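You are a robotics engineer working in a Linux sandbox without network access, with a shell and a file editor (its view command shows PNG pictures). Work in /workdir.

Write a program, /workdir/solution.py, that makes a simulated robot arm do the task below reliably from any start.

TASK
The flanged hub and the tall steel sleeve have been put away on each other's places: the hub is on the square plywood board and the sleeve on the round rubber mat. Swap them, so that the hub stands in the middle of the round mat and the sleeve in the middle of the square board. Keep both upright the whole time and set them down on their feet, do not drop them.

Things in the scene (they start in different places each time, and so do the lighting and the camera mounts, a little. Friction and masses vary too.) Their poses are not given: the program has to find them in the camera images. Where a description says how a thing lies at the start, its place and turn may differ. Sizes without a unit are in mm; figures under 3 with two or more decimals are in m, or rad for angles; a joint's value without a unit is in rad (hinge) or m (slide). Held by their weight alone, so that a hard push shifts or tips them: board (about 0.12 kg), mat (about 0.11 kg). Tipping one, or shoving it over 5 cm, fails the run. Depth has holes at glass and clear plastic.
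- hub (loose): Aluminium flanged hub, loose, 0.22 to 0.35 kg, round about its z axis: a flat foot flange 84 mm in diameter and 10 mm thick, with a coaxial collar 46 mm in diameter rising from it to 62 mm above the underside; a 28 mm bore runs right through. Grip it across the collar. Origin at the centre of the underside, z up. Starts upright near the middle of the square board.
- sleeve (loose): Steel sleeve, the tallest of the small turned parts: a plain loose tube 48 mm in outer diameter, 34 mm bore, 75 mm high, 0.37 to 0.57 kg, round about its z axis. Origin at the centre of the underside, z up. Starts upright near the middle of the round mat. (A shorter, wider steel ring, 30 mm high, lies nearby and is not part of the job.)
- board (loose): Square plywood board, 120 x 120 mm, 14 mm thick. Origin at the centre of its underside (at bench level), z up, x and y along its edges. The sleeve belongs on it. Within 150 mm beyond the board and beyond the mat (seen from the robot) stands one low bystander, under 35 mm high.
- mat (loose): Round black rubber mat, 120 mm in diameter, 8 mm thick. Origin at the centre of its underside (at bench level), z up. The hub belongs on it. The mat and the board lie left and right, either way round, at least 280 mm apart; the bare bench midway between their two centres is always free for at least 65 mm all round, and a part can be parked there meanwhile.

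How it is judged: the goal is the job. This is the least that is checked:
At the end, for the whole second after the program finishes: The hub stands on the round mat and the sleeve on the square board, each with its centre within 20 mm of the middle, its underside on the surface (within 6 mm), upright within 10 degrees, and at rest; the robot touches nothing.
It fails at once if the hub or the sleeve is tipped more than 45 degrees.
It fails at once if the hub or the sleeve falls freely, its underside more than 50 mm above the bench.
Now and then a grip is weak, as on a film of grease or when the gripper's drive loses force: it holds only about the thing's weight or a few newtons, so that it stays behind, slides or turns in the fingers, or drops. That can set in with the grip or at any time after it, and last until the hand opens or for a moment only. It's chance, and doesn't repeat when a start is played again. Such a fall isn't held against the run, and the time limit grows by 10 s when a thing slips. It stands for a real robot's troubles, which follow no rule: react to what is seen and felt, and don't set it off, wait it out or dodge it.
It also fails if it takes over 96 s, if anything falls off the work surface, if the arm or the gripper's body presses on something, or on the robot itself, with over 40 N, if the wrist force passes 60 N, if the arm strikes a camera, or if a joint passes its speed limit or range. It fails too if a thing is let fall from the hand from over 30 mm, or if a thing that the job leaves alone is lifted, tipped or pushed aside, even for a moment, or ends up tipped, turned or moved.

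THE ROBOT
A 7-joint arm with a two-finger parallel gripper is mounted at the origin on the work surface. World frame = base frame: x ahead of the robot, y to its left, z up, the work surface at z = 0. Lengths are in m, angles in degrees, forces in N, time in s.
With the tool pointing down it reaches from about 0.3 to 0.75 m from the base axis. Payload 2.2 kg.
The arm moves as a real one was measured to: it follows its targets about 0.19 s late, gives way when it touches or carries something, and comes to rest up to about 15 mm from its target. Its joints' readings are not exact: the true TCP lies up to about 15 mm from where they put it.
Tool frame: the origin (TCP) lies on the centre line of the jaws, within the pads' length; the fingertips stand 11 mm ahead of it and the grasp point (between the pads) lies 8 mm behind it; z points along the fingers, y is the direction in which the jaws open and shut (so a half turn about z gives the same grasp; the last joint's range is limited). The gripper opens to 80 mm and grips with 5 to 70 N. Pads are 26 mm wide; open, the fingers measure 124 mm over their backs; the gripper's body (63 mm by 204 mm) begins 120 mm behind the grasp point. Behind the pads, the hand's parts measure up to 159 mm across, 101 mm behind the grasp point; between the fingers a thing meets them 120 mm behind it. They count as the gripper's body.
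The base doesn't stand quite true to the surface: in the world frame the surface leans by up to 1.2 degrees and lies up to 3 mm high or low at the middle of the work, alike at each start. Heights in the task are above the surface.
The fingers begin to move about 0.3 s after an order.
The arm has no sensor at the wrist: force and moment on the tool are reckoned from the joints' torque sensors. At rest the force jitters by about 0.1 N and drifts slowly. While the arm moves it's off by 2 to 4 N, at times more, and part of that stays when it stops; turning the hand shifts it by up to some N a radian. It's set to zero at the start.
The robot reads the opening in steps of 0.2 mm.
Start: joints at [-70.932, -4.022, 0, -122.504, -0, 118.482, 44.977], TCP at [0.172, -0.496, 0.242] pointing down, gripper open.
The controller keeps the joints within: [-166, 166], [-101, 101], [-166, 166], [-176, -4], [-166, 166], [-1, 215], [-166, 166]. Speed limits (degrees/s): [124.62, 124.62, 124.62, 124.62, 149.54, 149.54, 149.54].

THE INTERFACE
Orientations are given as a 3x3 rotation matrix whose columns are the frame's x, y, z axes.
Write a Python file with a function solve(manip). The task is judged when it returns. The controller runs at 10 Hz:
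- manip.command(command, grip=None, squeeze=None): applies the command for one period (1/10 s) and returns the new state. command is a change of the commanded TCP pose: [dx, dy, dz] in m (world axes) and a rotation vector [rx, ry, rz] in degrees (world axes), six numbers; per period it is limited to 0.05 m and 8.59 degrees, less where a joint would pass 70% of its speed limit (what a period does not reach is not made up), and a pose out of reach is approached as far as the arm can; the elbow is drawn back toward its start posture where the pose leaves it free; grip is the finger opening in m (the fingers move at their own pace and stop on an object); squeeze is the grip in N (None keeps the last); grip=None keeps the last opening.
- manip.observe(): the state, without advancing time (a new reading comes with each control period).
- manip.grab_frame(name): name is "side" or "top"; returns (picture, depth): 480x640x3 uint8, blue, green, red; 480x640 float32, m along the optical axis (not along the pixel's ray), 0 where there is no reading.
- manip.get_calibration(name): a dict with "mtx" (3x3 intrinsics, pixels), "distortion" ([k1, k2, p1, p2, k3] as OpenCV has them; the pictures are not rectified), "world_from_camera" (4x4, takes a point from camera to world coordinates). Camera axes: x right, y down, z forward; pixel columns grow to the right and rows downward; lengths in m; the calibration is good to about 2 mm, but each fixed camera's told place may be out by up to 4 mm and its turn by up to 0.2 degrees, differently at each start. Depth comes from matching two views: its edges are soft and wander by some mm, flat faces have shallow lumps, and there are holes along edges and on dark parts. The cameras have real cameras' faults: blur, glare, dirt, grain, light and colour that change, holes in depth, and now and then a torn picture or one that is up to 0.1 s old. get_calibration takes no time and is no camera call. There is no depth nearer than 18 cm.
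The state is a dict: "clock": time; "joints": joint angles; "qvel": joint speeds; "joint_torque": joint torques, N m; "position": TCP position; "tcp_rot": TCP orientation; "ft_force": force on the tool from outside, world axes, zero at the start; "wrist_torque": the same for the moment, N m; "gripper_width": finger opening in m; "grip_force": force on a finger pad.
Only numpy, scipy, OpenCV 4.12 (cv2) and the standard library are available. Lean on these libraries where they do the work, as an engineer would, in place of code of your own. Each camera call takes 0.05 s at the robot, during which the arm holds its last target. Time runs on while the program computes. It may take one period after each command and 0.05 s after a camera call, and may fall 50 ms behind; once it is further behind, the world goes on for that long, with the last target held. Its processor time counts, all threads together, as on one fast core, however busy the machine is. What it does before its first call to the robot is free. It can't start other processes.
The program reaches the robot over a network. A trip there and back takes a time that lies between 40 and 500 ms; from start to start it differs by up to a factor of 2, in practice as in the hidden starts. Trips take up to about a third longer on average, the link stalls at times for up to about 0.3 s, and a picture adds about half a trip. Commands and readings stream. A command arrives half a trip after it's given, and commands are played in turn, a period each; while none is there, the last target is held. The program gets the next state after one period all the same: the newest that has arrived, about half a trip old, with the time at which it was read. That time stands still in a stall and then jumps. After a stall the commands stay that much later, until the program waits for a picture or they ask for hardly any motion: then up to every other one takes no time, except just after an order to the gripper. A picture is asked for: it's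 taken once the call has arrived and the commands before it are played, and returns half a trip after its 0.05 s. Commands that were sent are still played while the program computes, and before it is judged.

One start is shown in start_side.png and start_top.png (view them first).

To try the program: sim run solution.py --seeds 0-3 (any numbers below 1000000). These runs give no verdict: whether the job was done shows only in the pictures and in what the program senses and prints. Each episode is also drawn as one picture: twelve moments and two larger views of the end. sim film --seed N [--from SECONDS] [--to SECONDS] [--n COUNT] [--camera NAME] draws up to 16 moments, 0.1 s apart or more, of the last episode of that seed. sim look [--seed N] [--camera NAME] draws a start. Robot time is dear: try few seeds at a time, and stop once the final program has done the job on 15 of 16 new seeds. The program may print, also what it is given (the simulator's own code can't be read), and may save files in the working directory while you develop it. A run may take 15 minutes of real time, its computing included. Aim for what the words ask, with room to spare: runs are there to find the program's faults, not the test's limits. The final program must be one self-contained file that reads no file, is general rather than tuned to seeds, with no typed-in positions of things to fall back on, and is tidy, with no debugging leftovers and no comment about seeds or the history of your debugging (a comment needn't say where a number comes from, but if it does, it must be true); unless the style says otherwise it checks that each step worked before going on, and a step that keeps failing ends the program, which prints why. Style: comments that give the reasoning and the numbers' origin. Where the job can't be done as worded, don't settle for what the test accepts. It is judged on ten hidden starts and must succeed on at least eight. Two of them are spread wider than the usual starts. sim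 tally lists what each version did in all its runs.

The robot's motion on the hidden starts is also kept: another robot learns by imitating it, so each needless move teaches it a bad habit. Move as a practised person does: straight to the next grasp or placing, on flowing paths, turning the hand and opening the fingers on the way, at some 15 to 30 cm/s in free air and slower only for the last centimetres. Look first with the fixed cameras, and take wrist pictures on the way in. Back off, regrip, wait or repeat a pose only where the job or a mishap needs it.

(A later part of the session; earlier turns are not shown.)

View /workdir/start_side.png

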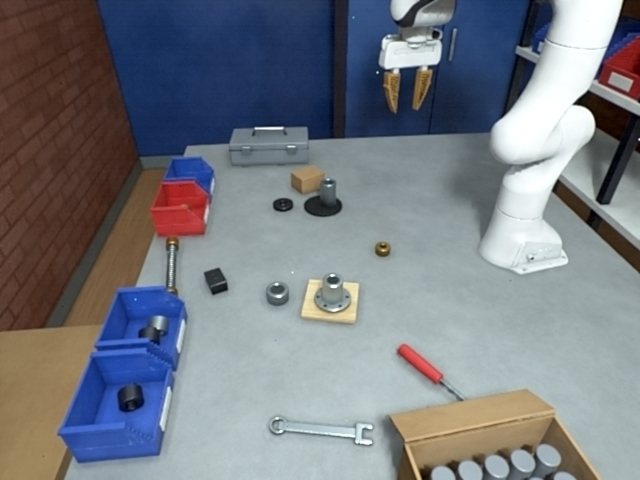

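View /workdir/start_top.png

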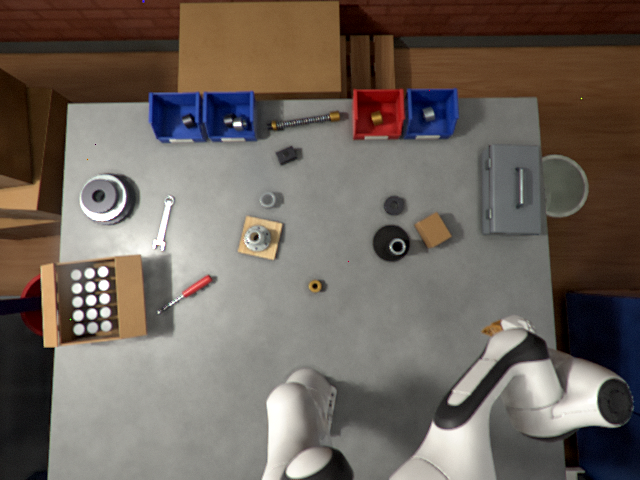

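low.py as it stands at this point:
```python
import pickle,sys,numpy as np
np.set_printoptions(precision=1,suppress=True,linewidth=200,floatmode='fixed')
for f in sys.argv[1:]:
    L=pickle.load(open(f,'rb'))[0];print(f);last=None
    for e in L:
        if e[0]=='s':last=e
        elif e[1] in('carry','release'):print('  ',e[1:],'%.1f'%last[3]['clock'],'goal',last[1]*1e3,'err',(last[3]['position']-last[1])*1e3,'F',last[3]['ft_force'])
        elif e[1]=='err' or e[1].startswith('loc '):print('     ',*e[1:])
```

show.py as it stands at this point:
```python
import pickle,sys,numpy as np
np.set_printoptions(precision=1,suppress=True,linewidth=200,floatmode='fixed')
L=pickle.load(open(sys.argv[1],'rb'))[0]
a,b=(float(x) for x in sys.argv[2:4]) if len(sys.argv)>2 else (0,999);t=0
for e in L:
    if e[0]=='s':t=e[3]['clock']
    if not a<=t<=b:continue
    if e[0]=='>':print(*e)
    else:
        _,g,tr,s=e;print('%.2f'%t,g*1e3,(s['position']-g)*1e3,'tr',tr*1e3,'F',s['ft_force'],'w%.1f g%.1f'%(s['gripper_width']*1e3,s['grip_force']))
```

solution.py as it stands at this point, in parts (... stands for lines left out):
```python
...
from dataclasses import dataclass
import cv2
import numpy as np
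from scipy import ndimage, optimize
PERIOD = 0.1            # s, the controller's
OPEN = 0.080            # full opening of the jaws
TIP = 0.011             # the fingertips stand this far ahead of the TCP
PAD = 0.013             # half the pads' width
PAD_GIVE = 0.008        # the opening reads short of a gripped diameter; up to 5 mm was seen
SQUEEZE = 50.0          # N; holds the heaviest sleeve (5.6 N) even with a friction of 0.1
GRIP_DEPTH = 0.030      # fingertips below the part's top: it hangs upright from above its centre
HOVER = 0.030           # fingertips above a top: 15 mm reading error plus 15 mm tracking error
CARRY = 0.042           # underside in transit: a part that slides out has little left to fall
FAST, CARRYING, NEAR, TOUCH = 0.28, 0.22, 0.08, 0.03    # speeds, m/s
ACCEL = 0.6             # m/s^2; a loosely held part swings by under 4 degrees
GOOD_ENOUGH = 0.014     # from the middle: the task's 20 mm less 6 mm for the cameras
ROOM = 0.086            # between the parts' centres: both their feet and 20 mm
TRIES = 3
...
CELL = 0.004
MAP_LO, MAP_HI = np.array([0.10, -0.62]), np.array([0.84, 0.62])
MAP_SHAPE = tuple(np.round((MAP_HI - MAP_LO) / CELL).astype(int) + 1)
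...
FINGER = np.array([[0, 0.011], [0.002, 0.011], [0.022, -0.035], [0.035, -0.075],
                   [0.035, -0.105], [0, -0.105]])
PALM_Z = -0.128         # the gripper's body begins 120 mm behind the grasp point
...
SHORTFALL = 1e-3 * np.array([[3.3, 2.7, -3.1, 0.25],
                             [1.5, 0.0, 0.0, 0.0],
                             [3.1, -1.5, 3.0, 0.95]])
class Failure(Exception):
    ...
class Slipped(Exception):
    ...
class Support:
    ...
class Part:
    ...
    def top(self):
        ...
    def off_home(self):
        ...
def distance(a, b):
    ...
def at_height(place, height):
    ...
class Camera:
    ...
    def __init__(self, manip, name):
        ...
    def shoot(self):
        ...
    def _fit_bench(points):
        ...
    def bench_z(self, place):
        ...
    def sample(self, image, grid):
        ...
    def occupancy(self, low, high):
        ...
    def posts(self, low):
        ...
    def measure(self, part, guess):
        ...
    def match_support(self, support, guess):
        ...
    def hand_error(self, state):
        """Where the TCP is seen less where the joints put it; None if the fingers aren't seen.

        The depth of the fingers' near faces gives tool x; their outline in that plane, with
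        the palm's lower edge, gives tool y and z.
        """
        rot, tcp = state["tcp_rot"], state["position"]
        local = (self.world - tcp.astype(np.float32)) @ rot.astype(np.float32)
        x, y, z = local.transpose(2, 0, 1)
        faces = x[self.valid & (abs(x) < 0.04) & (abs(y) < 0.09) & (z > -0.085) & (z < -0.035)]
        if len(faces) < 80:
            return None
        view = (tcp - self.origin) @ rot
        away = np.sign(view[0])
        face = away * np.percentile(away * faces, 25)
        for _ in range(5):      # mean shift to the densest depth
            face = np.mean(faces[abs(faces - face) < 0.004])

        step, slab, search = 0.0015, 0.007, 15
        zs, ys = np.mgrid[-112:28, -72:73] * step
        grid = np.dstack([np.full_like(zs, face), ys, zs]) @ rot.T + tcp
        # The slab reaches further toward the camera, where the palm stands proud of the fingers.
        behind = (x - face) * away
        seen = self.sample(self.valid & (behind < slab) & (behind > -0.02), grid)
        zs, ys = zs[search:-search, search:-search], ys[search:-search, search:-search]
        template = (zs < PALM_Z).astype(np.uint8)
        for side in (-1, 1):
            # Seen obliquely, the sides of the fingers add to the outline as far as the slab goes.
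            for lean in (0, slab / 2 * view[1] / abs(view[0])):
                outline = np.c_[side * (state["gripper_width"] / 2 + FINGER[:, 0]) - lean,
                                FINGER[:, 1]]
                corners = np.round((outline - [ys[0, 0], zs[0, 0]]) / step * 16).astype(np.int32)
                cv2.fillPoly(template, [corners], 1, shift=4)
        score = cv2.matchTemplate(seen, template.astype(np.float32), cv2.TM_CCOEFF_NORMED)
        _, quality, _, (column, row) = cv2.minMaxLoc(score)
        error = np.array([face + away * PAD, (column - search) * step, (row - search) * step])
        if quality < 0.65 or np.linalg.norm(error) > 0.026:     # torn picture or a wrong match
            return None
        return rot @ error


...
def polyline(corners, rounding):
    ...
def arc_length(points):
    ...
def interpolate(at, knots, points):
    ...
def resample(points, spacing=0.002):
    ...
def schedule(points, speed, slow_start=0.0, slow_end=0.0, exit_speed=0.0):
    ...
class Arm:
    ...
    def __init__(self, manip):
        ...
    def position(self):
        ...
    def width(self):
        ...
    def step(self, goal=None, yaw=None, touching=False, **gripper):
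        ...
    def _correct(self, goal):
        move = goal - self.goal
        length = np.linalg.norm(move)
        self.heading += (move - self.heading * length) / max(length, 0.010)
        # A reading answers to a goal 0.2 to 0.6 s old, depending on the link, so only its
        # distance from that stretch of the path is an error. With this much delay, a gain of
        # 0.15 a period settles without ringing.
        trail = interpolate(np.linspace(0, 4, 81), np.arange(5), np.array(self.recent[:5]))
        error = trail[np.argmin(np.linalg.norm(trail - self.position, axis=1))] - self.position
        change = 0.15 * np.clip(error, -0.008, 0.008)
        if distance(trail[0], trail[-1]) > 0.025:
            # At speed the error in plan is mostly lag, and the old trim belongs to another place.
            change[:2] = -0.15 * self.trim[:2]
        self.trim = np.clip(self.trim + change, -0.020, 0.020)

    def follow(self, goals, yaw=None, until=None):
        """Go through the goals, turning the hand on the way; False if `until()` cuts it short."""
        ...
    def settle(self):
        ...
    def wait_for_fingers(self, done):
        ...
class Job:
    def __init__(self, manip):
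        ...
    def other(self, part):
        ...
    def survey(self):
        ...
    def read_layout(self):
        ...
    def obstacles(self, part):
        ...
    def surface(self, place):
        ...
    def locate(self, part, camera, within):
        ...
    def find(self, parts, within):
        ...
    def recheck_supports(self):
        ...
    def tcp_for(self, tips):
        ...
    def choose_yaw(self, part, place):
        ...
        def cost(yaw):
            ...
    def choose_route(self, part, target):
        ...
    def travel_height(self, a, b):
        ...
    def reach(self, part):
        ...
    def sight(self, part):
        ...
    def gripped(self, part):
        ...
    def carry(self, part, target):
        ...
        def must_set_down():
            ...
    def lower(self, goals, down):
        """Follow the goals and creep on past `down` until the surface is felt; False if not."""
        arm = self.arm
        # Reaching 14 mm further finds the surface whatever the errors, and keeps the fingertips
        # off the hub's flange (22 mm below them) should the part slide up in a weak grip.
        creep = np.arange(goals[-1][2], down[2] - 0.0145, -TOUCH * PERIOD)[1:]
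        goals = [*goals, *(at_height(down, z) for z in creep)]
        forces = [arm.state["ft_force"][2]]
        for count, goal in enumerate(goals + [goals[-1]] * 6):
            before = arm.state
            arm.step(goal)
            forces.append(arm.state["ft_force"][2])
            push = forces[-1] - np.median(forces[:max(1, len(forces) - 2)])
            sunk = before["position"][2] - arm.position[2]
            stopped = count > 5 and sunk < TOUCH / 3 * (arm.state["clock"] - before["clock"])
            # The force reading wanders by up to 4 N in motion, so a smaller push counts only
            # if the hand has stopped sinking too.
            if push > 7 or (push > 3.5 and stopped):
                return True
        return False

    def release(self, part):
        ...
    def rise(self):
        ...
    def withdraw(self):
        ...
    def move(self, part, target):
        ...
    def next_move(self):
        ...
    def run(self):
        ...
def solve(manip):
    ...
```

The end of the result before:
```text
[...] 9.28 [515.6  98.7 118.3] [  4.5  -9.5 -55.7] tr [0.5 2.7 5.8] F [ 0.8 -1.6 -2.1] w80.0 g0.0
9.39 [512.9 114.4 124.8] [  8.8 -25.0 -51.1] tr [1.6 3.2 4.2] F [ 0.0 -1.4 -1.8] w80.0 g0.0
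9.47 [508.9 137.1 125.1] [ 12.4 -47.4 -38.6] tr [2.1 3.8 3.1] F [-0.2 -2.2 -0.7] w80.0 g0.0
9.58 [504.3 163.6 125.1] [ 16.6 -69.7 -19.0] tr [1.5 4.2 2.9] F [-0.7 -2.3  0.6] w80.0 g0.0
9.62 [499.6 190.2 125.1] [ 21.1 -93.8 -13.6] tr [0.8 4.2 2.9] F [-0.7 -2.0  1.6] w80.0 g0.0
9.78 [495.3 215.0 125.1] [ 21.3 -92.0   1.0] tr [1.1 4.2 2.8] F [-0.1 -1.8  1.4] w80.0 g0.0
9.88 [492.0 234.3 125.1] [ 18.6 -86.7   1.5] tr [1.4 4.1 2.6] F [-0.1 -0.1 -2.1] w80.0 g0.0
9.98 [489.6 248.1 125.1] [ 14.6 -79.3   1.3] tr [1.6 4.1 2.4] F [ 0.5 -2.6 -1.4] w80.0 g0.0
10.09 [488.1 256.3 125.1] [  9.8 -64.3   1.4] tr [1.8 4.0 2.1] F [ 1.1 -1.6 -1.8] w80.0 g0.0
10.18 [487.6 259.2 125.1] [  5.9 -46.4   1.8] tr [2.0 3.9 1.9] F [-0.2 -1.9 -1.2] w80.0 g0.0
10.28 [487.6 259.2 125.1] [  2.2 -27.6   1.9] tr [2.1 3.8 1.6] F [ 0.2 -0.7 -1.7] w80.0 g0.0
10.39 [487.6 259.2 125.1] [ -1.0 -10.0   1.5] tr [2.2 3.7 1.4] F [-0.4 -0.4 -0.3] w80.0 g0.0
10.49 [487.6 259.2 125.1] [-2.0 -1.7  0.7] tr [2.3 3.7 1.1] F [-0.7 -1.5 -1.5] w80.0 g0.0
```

```bash
cd /workdir; cp solution.py old.py; python3 - <<'E'
s=open('solution.py').read()
def cut(a,b,new):
    global s
    i=s.index(a);j=s.index(b,i);s=s[:i]+new+s[j:]
def rep(a,b):
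    global s
    assert s.count(a)==1,a
    s=s.replace(a,b)
rep("step, slab, search = 0.0015, 0.007, 15","step, search = 0.0015, 15")
cut("        # The slab reaches","        zs, ys = zs[search",'''        # Whole fingers are taken, sides included, so that both edges blur alike.
        behind = (x - face) * away
        seen = self.sample(self.valid & (behind > -0.02) & (behind < 2 * PAD + 0.008), grid)
''')
cut("            # Seen obliquely","        score = cv2.matchTemplate(seen",'''            outline = np.c_[side * (state["gripper_width"] / 2 + FINGER[:, 0]), FINGER[:, 1]]
            swept = np.vstack([outline, outline - 2 * PAD * view[1:] / abs(view[0])])
            corners = np.round((swept - [ys[0, 0], zs[0, 0]]) / step * 16).astype(np.int32)
            cv2.fillConvexPoly(template, cv2.convexHull(corners), 1, shift=4)
''')
cut("        # Reaching 14 mm","            before = arm.state\n            arm.step(goal)",'''        # Under load the hand trails its goal by some 15 mm, so the goal has to go well below.
        creep = np.arange(goals[-1][2], down[2] - 0.040, -TOUCH * PERIOD)[1:]
        forces = [arm.state["ft_force"][2]]
        for count, goal in enumerate([*goals, *(at_height(down, z) for z in creep)]):
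            # Stop short of the hub's flange (22 mm below the fingertips, less 12 mm for the
            # delay) should the part slide up in a weak grip.
            if arm.position[2] < down[2] - 0.010:
                break
''')
rep('''            change[:2] = -0.15 * self.trim[:2]
''','''            change[:2] = -0.15 * self.trim[:2]
        if self.held and self.heading[2] < -0.5:
            # Sag at speed has raised the trim; it would only hold the part off the surface.
            change[2] = -0.3 * self.trim[2]
''')
open('solution.py','w').write(s)
E
cat > he.py <<'E'
import pickle,glob,numpy as np,cv2,old,solution
np.set_printoptions(precision=1,suppress=True,linewidth=200,floatmode='fixed')
q=[];mm=cv2.minMaxLoc
def spy(s):
    r=mm(s);q.append(r[1]);return r
cv2.minMaxLoc=spy
class M:
    def __init__(s,c):s.c=c
    def get_calibration(s,n):return s.c[n]
for f in sorted(glob.glob('logs/*')):
    L,P,cal=pickle.load(open(f,'rb'))
    for n,pic,w,v,s in P[2:]:
        if n!='side' or s['gripper_width']<.078:continue
        o=[]
        for m in(old,solution):
            c=m.Camera(M(cal),'side');c.world,c.valid=w,v;e=c.hand_error(s);o+=[None if e is None else e*1e3,round(q[-1],2)]
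        print(f,s['position']*1e3,*o)
E
python3 he.py
```

```text
logs/0_6600.pkl [ 516.9 -162.1  115.9] [ 0.1  4.2 -4.4] 0.79 [-2.7  3.2 -5.9] 0.86
logs/0_6600.pkl [463.7 155.9 121.8] [-3.6  1.1 -4.5] 0.8 [-5.0  0.6 -6.0] 0.9
logs/0_6600.pkl [484.0  -6.8 122.6] [-0.7  2.1 -4.5] 0.85 [-3.6  1.1 -6.0] 0.93
logs/0_6600.pkl [484.0  -6.8 122.6] [-1.0  2.7 -4.5] 0.85 [-3.8  1.8 -6.0] 0.92
logs/0_6600.pkl [ 285.0 -296.6  247.5] [ 8.4  3.0 -4.6] 0.8 [ 2.8  1.1 -4.5] 0.84
logs/0_6600.pkl [ 284.3 -297.4  248.0] [ 6.4  4.4 -1.6] 0.83 [ 3.6  3.4 -3.1] 0.86
logs/1_7863.pkl [ 561.8 -148.5  118.5] [1.2 5.7 0.0] 0.81 [-1.7  4.7 -2.9] 0.87
logs/1_7863.pkl [573.2 302.7 127.5] [-5.6  2.3 -6.0] 0.82 [-7.0  1.8 -6.0] 0.88
logs/1_7863.pkl [589.3 320.3 154.0] [-4.1  2.7 -1.5] 0.84 [-5.5  2.1 -4.5] 0.94
logs/2_7861.pkl [ 512.9 -155.5  114.8] [ 0.3  3.5 -4.5] 0.81 [-2.5  2.6 -5.9] 0.88
logs/2_7861.pkl [466.5 159.9 119.8] [-3.7  1.5 -4.5] 0.83 [-6.5  0.5 -6.1] 0.93
logs/2_7861.pkl [550.8  82.8 126.1] [-2.1  1.6 -4.5] 0.81 [-3.5  1.0 -7.5] 0.91
logs/2_7861.pkl [479.5 163.5 122.6] [-3.7  1.0 -5.9] 0.83 [-5.1  0.5 -5.9] 0.92
logs/2_7861.pkl [476.0 158.3 145.6] [-1.9  0.9 -6.0] 0.8 [-4.7 -0.2 -7.5] 0.91
logs/3_9918.pkl [533.1 -54.2 121.7] [ 1.7  8.7 -1.4] 0.83 [-1.2  7.8 -2.9] 0.89
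logs/3_9918.pkl [487.5 258.9 124.0] [-1.8  5.1 -1.5] 0.81 [-4.6  4.1 -3.0] 0.91
logs/3_9918.pkl [501.9 268.1 149.1] [-0.3  5.4 -1.5] 0.83 [-3.1  4.4 -3.0] 0.93
logs/4_9919.pkl [ 476.1 -278.1  121.2] [3.8 7.4 3.1] 0.79 [-0.5  5.9  0.1] 0.86
logs/4_9919.pkl [457.8  82.3 123.6] [-0.8  6.6  2.9] 0.83 [-3.6  5.5  1.5] 0.93
logs/4_9919.pkl [461.6  83.0 138.7] [-1.7  4.8  1.5] 0.83 [-4.5  3.9 -0.0] 0.93
logs/4_9919.pkl [445.9  78.1 124.9] [-1.5  4.5  3.0] 0.83 [-2.9  4.0  1.6] 0.89
logs/4_9919.pkl [480.8  78.0 143.3] [-1.5  4.3  1.4] 0.84 [-3.0  3.8  1.5] 0.94
logs/5_11848.pkl [ 473.6 -127.7  121.2] [2.2 7.3 0.1] 0.82 [-2.1  5.8 -2.9] 0.88
logs/5_11848.pkl [539.7 260.8 126.3] [-5.1  5.5 -2.9] 0.85 [-6.5  5.0 -2.9] 0.88
logs/5_11848.pkl [524.9 268.3 150.9] [-3.3  4.8 -0.1] 0.8 [-4.7  4.3 -1.6] 0.91
logs/6_11844.pkl [ 503.6 -236.8  122.2] [ 2.1 12.4  4.7] 0.82 [-2.2 10.9  3.2] 0.86
logs/6_11844.pkl [452.6 105.9 116.7] [-4.3  7.4 -0.0] 0.81 [-7.1  6.4  0.0] 0.91
logs/6_11844.pkl [463.0 122.2 148.6] [-3.0  8.3  3.0] 0.82 [-5.8  7.3  1.4] 0.92
logs/6_11844.pkl [462.6 122.6 148.6] [-2.8  7.8  3.0] 0.84 [-5.6  6.8  1.5] 0.93
logs/7_11842.pkl [ 613.5 -349.3  114.5] [ 4.1  6.4 -2.9] 0.82 [ 1.3  5.4 -6.0] 0.87
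logs/7_11842.pkl [ 625.1 -121.7  129.3] [ 2.1  3.0 -0.0] 0.81 [ 0.7  2.5 -4.5] 0.88
logs/7_11842.pkl [628.1  80.8 123.0] [-2.5  2.6  0.0] 0.84 [-4.0  2.1 -2.9] 0.91
logs/7_11842.pkl [ 628.0 -121.2  115.7] [ 2.0  3.2 -1.5] 0.83 [ 0.6  2.8 -4.5] 0.87
logs/7_11842.pkl [659.7  88.5 144.5] [-0.8  2.2 -3.0] 0.79 [-2.1  1.7 -6.0] 0.88
logs/8_11845.pkl [448.5 -96.2 122.0] [-0.7  6.6  1.6] 0.82 [-3.6  5.6 -1.4] 0.89
logs/8_11845.pkl [565.3 354.1 126.3] [-7.6  3.6 -2.9] 0.84 [-9.0  3.1 -2.9] 0.87
logs/8_11845.pkl [559.9 342.0 153.1] [-5.7  2.8 -3.1] 0.83 [-7.1  2.2 -4.6] 0.94
```

```bash
cd /workdir; rm -rf logs_old; mv logs logs_old; mkdir logs; cat > inj.py <<'E'

_cnt={'n':0,'c':0}
_st2=Arm.step
_ca=Job.carry
def _carry(self,*a):
    _cnt['c']+=1
    return _ca(self,*a)
Job.carry=_carry
def _step2(self,*a,**k):
    if self.held is not None and _cnt['c']==2:
        _cnt['n']+=1
        if _cnt['n']==11:k['grip']=2*self.held.radius+.002;print('inject drop',self.held.name)
        if _cnt['n']==13:k['grip']=0
    _st2(self,*a,**k)
Arm.step=_step2
E
cat solution.py tail.py inj.py > dbg2.py; sim run dbg2.py --seeds 5-6;  cat solution.py tail.py > dbg.py; sim run dbg.py --seeds 8-11; python3 low.py logs/*
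```

```text
seed 5: ran (22.54 s, 0.23 s of it while the program computed)
  peaks (forces smoothed over 0.04 s; joint_speed as a share of its limit): {'wrist_N': 6.04, 'joint_speed': 0.33}
  printed:
    inject drop sleeve
    the grip on the sleeve is fading
    the sleeve slipped out of the hand
    stopped: the sleeve is not seen standing upright
    logs/0_15798.pkl
seed 6: ran (32.02 s, 0.18 s of it while the program computed)
  peaks (forces smoothed over 0.04 s; joint_speed as a share of its limit): {'wrist_N': 11.47, 'joint_speed': 0.33}
  printed:
    inject drop hub
    the grip on the hub is fading
    the hub slipped out of the hand
    done: the hub is 5 mm from the middle of the mat, the sleeve is 2 mm from the middle of the board
    logs/1_15797.pkl
seed 5 drawn, picture: /workdir/pics/film_22_5.png
seed 6 drawn, picture: /workdir/pics/film_22_6.png
2 run
seed 8: ran (27.76 s, 0.17 s of it while the program computed)
  peaks (forces smoothed over 0.04 s; joint_speed as a share of its limit): {'wrist_N': 12.73, 'joint_speed': 0.29}
  printed:
    done: the hub is 6 mm from the middle of the mat, the sleeve is 8 mm from the middle of the board
    logs/4_17888.pkl
seed 9: ran (24.79 s, 0.16 s of it while the program computed)
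  peaks (forces smoothed over 0.04 s; joint_speed as a share of its limit): {'wrist_N': 10.12, 'joint_speed': 0.28}
  printed:
    done: the hub is 7 mm from the middle of the mat, the sleeve is 7 mm from the middle of the board
    logs/2_17887.pkl
seed 10: ran (27.23 s, 0.15 s of it while the program computed)
  peaks (forces smoothed over 0.04 s; joint_speed as a share of its limit): {'wrist_N': 12.12, 'joint_speed': 0.23}
  printed:
    done: the hub is 9 mm from the middle of the mat, the sleeve is 8 mm from the middle of the board
    logs/5_17889.pkl
seed 11: ran (26.09 s, 0.16 s of it while the program computed)
  peaks (forces smoothed over 0.04 s; joint_speed as a share of its limit): {'wrist_N': 14.06, 'joint_speed': 0.29}
  printed:
    done: the hub is 5 mm from the middle of the mat, the sleeve is 5 mm from the middle of the board
    logs/3_17890.pkl
seed 8 drawn, picture: /workdir/pics/film_26_8.png
seed 9 drawn, picture: /workdir/pics/film_26_9.png
seed 10 drawn, picture: /workdir/pics/film_26_10.png
seed 11 drawn, picture: /workdir/pics/film_26_11.png
4 run
logs/0_15798.pkl
      err [-3.6  5.6 -1.4]
      loc True side [450.4 -99.0  14.0]
   ('carry', 'hub') 5.5 goal [ 454.0 -104.6   58.0] err [ 2.5  0.0 -2.5] F [ 1.4 -0.7  2.2]
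   ('release', 'hub') 8.4 goal [504.5 114.2  31.4] err [-0.4 -0.7 15.0] F [-0.1 -0.4  2.3]
      err [-9.1  3.2 -2.9]
      loc True side [564.3 360.1   8.0]
   ('carry', 'sleeve') 13.1 goal [573.3 356.9  76.0] err [ 1.2 -1.5 -1.2] F [ 0.9 -1.1 -0.8]
      loc False side [616.6 140.3   0.0]
      loc False top [616.6 140.3   0.0]
      loc False side [616.6 140.3   0.0]
      loc False top [616.6 140.3   0.0]
      loc False side [616.6 140.3   0.0]
      loc False top [616.6 140.3   0.0]
      loc False side [616.6 140.3   0.0]
      loc False top [616.6 140.3   0.0]
logs/1_15797.pkl
      err [-2.5 11.7  1.7]
      loc True side [ 506.8 -240.2    8.0]
   ('carry', 'sleeve') 5.2 goal [ 509.3 -251.9   62.9] err [ 1.6 -1.9 -3.3] F [-4.4 -0.7  3.1]
   ('release', 'sleeve') 7.8 goal [489.7 -64.2  46.8] err [-0.9  0.6  7.7] F [-3.5  0.8 11.0]
      err [-5.8  7.2  1.5]
      loc True side [450.6 118.4  14.0]
   ('carry', 'hub') 12.0 goal [456.4 111.1  61.5] err [-2.1  1.3  1.4] F [-1.5 -0.7  2.8]
      loc True side [394.8 -36.5   0.0]
      err [-4.5  8.3  1.5]
      loc True side [394.4 -37.9   0.0]
   ('carry', 'hub') 19.0 goal [398.8 -46.1  44.6] err [ 0.0 -0.0  1.6] F [-2.8  0.3  4.4]
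   ('release', 'hub') 21.9 goal [ 518.7 -246.8   39.1] err [-3.9  0.4 13.6] F [-4.9  1.3  4.8]
   ('carry', 'sleeve') 25.6 goal [488.8 -63.5  54.6] err [1.1 1.3 0.0] F [-1.8  0.1  2.7]
   ('release', 'sleeve') 28.3 goal [466.1 123.0  57.8] err [-1.5  0.2 14.1] F [-3.4 -0.0  3.1]
      loc False side [ 516.2 -235.2    8.0]
      loc True side [461.8 129.5  14.0]
      loc True top [ 513.1 -231.5    8.0]
logs/2_17887.pkl
      err [ 0.9  6.2 -8.9]
      loc True side [ 508.9 -233.3   14.0]
   ('carry', 'hub') 4.9 goal [ 508.0 -239.5   54.3] err [ 1.7 -1.4 -1.8] F [-1.6  1.2  0.2]
   ('release', 'hub') 7.5 goal [511.9 -74.4  29.6] err [ 0.7 -0.3 12.1] F [-1.4 -0.7 -1.0]
      err [-3.3  4.9 -9.0]
      loc True side [531.2  79.5   8.0]
   ('carry', 'sleeve') 11.7 goal [534.4  74.7  67.6] err [ 2.1  1.1 -0.2] F [-2.0 -1.3 -3.1]
   ('release', 'sleeve') 14.9 goal [ 499.4 -239.2   56.3] err [-3.0 -0.8 11.4] F [-2.2 -1.7  0.8]
   ('carry', 'hub') 18.7 goal [512.7 -74.7  41.6] err [ 0.3  1.6 -0.2] F [-1.6 -0.2  2.5]
   ('release', 'hub') 21.4 goal [528.6  91.8  41.0] err [-4.2  0.0 12.1] F [-7.3 -1.1  5.8]
      loc True side [518.9  96.3   8.0]
      loc True side [ 502.8 -239.8   14.0]
logs/3_17890.pkl
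      err [0.7 2.7 1.5]
      loc True side [ 474.0 -115.3    8.0]
   ('carry', 'sleeve') 5.3 goal [ 473.3 -117.9   64.1] err [ 3.5 -2.0 -2.6] F [0.8 1.6 3.9]
   ('release', 'sleeve') 7.9 goal [480.2  67.2  45.4] err [-4.6  0.8 11.6] F [-2.0 -1.5  7.1]
      err [-4.4 -1.0 -0.0]
      loc True side [480.8 238.5  14.0]
   ('carry', 'hub') 12.6 goal [485.2 239.5  64.9] err [ 1.0  0.1 -1.3] F [ 0.8 -1.2  2.3]
   ('release', 'hub') 16.2 goal [ 481.7 -107.6   37.3] err [-2.4 -1.3 13.9] F [-1.6 -1.1  5.0]
   ('carry', 'sleeve') 19.7 goal [475.6  68.0  56.9] err [ 1.0  1.3 -0.5] F [1.1 0.3 1.9]
   ('release', 'sleeve') 22.5 goal [483.7 245.7  58.0] err [-2.9 -1.1 16.1] F [-0.3 -0.5  3.3]
      loc False side [ 482.3 -105.0    8.0]
      loc True side [480.7 240.0  14.0]
      loc True top [ 478.8 -102.2    8.0]
logs/4_17888.pkl
      err [-3.9  2.0 -0.0]
      loc True side [ 613.8 -168.0    8.0]
   ('carry', 'sleeve') 5.8 goal [ 617.6 -170.0   63.4] err [-0.3  0.5 -1.7] F [-2.0  1.7  4.3]
   ('release', 'sleeve') 8.5 goal [568.5  67.0  51.2] err [-1.7 -1.8  5.9] F [-5.3  1.1 15.2]
      err [-7.3 -1.9 -3.0]
      loc True side [528.2 297.6  14.0]
   ('carry', 'hub') 13.2 goal [535.5 299.5  67.0] err [ 1.4 -0.6 -0.7] F [ 0.8  1.3 -0.2]
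   ('release', 'hub') 17.1 goal [ 604.2 -169.5   39.4] err [-3.4 -0.5 13.3] F [0.0 1.3 0.9]
   ('carry', 'sleeve') 21.0 goal [566.9  65.2  57.1] err [0.8 1.3 0.4] F [-1.2  0.5 -0.1]
   ('release', 'sleeve') 23.9 goal [536.2 307.3  66.1] err [-5.3 -2.1 10.1] F [-3.4 -0.6  4.6]
      loc False side [ 600.3 -167.5    8.0]
      loc True side [526.2 297.6  14.0]
      loc True top [ 596.5 -163.6    8.0]
logs/5_17889.pkl
      err [ 1.3  5.3 -4.4]
      loc True side [ 472.9 -203.2    8.0]
   ('carry', 'sleeve') 5.1 goal [ 471.6 -208.5   64.1] err [ 1.5 -1.9 -3.0] F [-5.8  1.2  4.8]
   ('release', 'sleeve') 8.0 goal [501.9  21.8  43.5] err [-1.6  1.4 14.1] F [-2.7 -0.5  0.9]
      err [-3.7  5.9 -1.4]
      loc True side [532.6 233.9  14.0]
   ('carry', 'hub') 13.0 goal [536.3 227.9  62.3] err [ 1.4  0.0 -1.2] F [-1.7 -1.5  3.0]
   ('release', 'hub') 17.0 goal [ 473.0 -183.5   34.6] err [-0.3 -0.8 12.7] F [-5.9  1.0  9.9]
   ('carry', 'sleeve') 20.8 goal [500.3  23.2  57.6] err [ 0.8  0.4 -1.2] F [-2.3 -0.1  2.1]
   ('release', 'sleeve') 23.4 goal [535.9 226.5  61.3] err [-4.9 -0.6 13.5] F [-6.2 -2.0  7.8]
      loc False side [ 474.2 -178.2    8.0]
      loc True side [529.4 225.3  14.0]
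      loc True top [ 469.1 -171.3    8.0]
```

```bash
cd /workdir; python3 show.py logs/0_15798.pkl 13 16.5 | cut -c1-120; sim film --seed 5 --from 14.3 --to 15.9 --n 16 --camera side
```

View /workdir/pics/film_22_5.png

```text
13.03 [573.3 356.9  76.0] [ 0.6 -1.7 -1.5] tr [ 7.5  7.3 -0.9] F [ 0.3 -1.1  0.6] w55.1 g0.0
13.12 [573.3 356.9  76.0] [ 1.2 -1.5 -1.2] tr [ 7.5  7.3 -0.9] F [ 0.9 -1.1 -0.8] w45.4 g30.1
> carry sleeve
13.23 [573.3 356.9  78.9] [ 1.4 -1.4 -4.1] tr [6.7 7.1 5.4] F [-0.9 -2.2  1.4] w44.9 g49.7
13.32 [573.3 356.9  86.2] [  1.4  -1.4 -11.4] tr [3.8 5.6 8.7] F [-1.0 -2.8  1.7] w44.9 g49.7
13.43 [573.3 356.9  94.0] [  1.5  -1.1 -19.1] tr [2.8 5.4 9.8] F [-1.2 -3.0 -1.5] w44.9 g49.6
13.53 [573.5 356.5 101.8] [  1.8  -0.4 -26.4] tr [ 2.4  5.4 10.1] F [ 0.0 -1.9 -5.6] w44.9 g49.6
13.63 [574.7 352.5 108.1] [  1.4   4.6 -29.8] tr [ 2.2  5.6 10.0] F [ 0.7 -2.0 -5.9] w44.9 g49.6
13.72 [577.7 342.5 109.7] [ -0.9  15.2 -26.5] tr [3.5 6.5 8.1] F [ 0.3 -1.8 -6.4] w44.9 g49.6
13.82 [582.3 326.8 109.4] [ -5.1  30.7 -18.1] tr [3.5 6.6 7.5] F [ 1.8 -0.4 -5.9] w44.9 g49.6
13.93 [588.1 306.6 109.0] [-9.0 47.6 -9.6] tr [3.1 6.5 7.5] F [ 0.8 -0.2 -3.7] w44.9 g49.6
14.03 [593.7 285.8 108.6] [-10.0  60.9  -5.2] tr [2.3 6.8 7.5] F [ 0.9 -0.1 -2.7] w44.9 g49.6
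14.12 [598.7 264.9 108.2] [-9.8 69.7 -4.4] tr [2.6 6.1 8.3] F [ 0.7  1.1 -3.5] w44.9 g49.6
14.22 [603.0 243.8 107.8] [-8.0 69.1 -6.0] tr [2.7 5.5 9.2] F [ 1.4  1.0 -3.9] w44.9 g49.6
14.32 [606.4 222.6 107.3] [-6.0 66.6 -7.2] tr [ 2.9  5.0 10.3] F [ 1.6 -0.3 -6.2] w44.9 g49.6
14.43 [608.9 201.2 106.9] [-3.4 63.7 -6.9] tr [ 3.0  4.6 11.5] F [ 1.2 -1.2 -5.3] w44.9 g49.6
14.53 [610.0 179.8 106.4] [-0.6 62.3 -5.6] tr [ 3.0  4.2 12.8] F [ 0.7 -0.7 -4.1] w44.9 g49.6
14.62 [609.7 158.3 105.9] [ 3.0 62.6 -3.1] tr [ 3.1  3.8 13.8] F [ 1.3  0.8 -1.2] w49.0 g0.0
14.72 [607.9 136.8 105.3] [ 8.4 63.5  2.7] tr [ 3.1  3.5 14.6] F [ 0.4 -1.1  0.6] w49.8 g0.0
> lower 
14.82 [607.9 136.8 102.9] [10.2 42.3  9.9] tr [ 4.0  3.5 13.6] F [ 0.3 -0.5  2.3] w45.2 g0.0
14.92 [607.9 136.8  96.5] [10.1 22.2 18.6] tr [ 5.9  3.7 10.0] F [ 1.0 -0.9  2.0] w36.7 g0.0
15.02 [607.9 136.8  89.5] [ 8.7  3.4 26.0] tr [6.6 3.8 8.0] F [-0.2 -2.2  1.9] w26.8 g0.0
15.12 [607.9 136.8  89.5] [ 7.4 -5.3 23.1] tr [5.5 3.4 2.4] F [ 0.1 -2.3  1.1] w16.0 g0.0
> rise 
15.22 [607.9 136.8  92.0] [ 5.5 -5.7 15.0] tr [4.1 3.0 2.7] F [-1.2 -0.9  1.5] w6.1 g0.0
15.26 [607.9 136.8  99.2] [ 4.8 -5.5  5.5] tr [0.1 3.2 5.6] F [-0.8  0.1  1.0] w3.2 g0.0
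15.43 [607.9 136.8 111.4] [  1.9  -4.7 -17.1] tr [-1.8  3.7  6.8] F [ 0.6 -0.4 -1.1] w0.4 g0.0
15.53 [607.9 136.8 123.5] [  1.0  -4.9 -31.1] tr [-2.1  4.4  6.8] F [-0.1 -0.5 -0.5] w5.3 g0.0
15.62 [607.9 136.8 130.8] [  1.3  -4.7 -37.5] tr [-2.2  5.1  6.7] F [ 0.0 -0.4 -0.9] w14.6 g0.0
15.72 [607.9 136.8 133.3] [  3.0  -3.7 -35.1] tr [-2.4  5.9  6.8] F [ 0.3 -0.9 -1.6] w24.5 g0.0
15.82 [607.9 136.8 133.3] [  4.7  -2.4 -25.2] tr [-2.8  6.4  6.7] F [ 0.8  0.2 -0.6] w34.4 g0.0
15.93 [607.9 136.8 133.3] [  4.2  -1.4 -13.3] tr [-3.5  6.8  6.8] F [-0.5  0.1  0.3] w44.5 g0.0
16.02 [607.9 136.8 133.3] [ 3.4 -0.6 -3.2] tr [-4.2  7.0  6.8] F [-0.2 -0.9  0.5] w54.4 g0.0
16.12 [607.9 136.8 133.3] [2.9 0.1 2.2] tr [-4.7  7.1  6.8] F [-0.1 -0.6  0.7] w63.5 g0.0
16.23 [607.9 136.8 133.3] [2.6 0.8 3.5] tr [-5.1  7.1  6.4] F [ 0.6 -1.2 -0.6] w74.5 g0.0
> find 
> locate sleeve
> loc False side [616.6 140.3   0.0]
> locate sleeve
> loc False top [616.6 140.3   0.0]
> locate sleeve
> loc False side [616.6 140.3   0.0]
> locate sleeve
> loc False top [616.6 140.3   0.0]
picture: /workdir/pics/part_0_5.png
```

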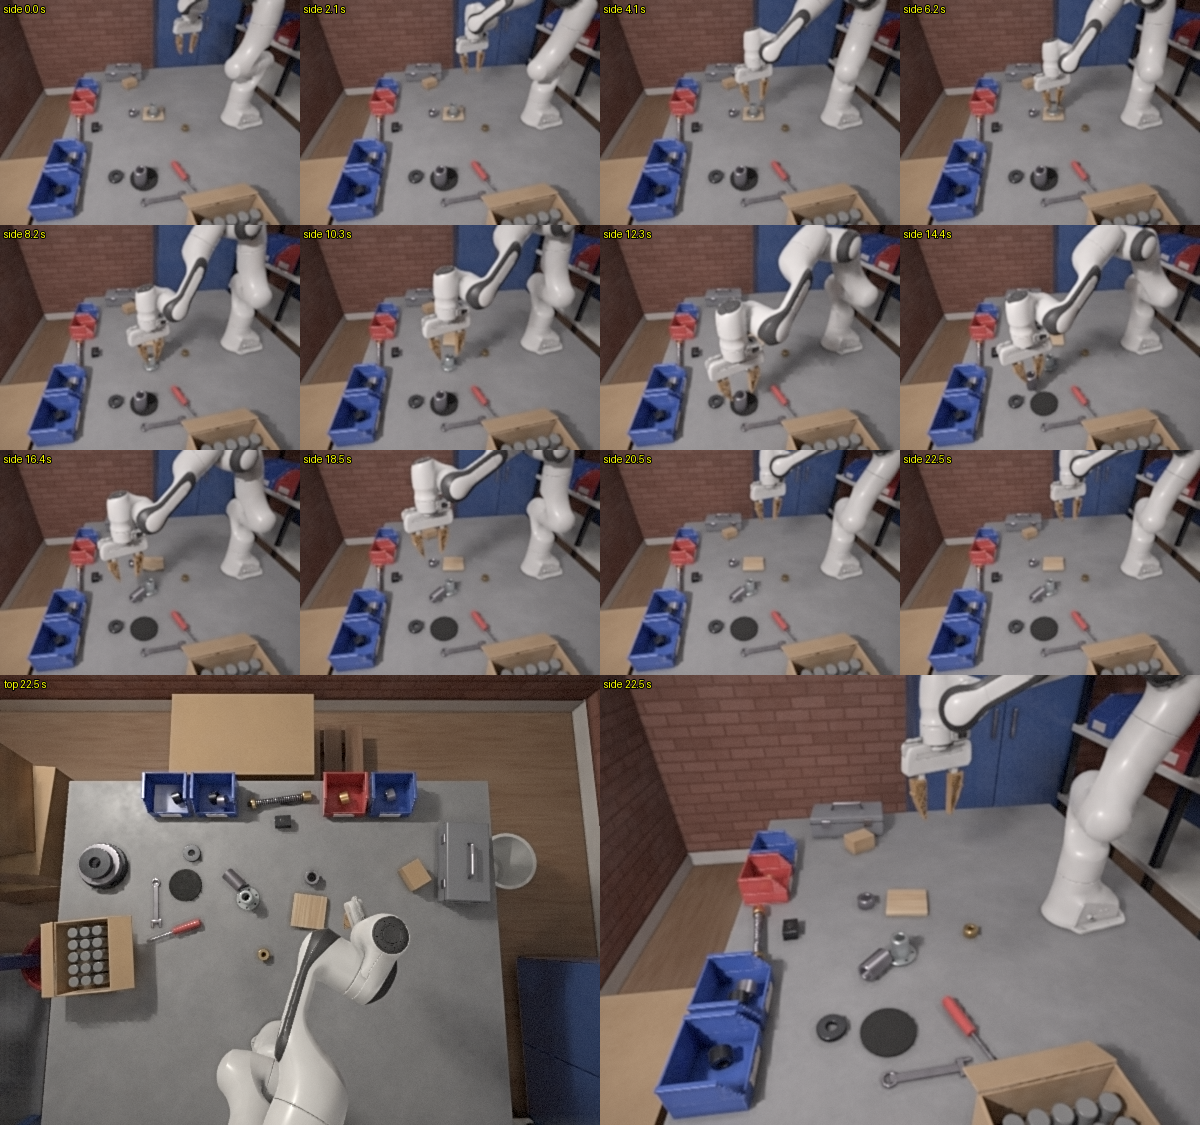

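View /workdir/pics/part_0_5.png

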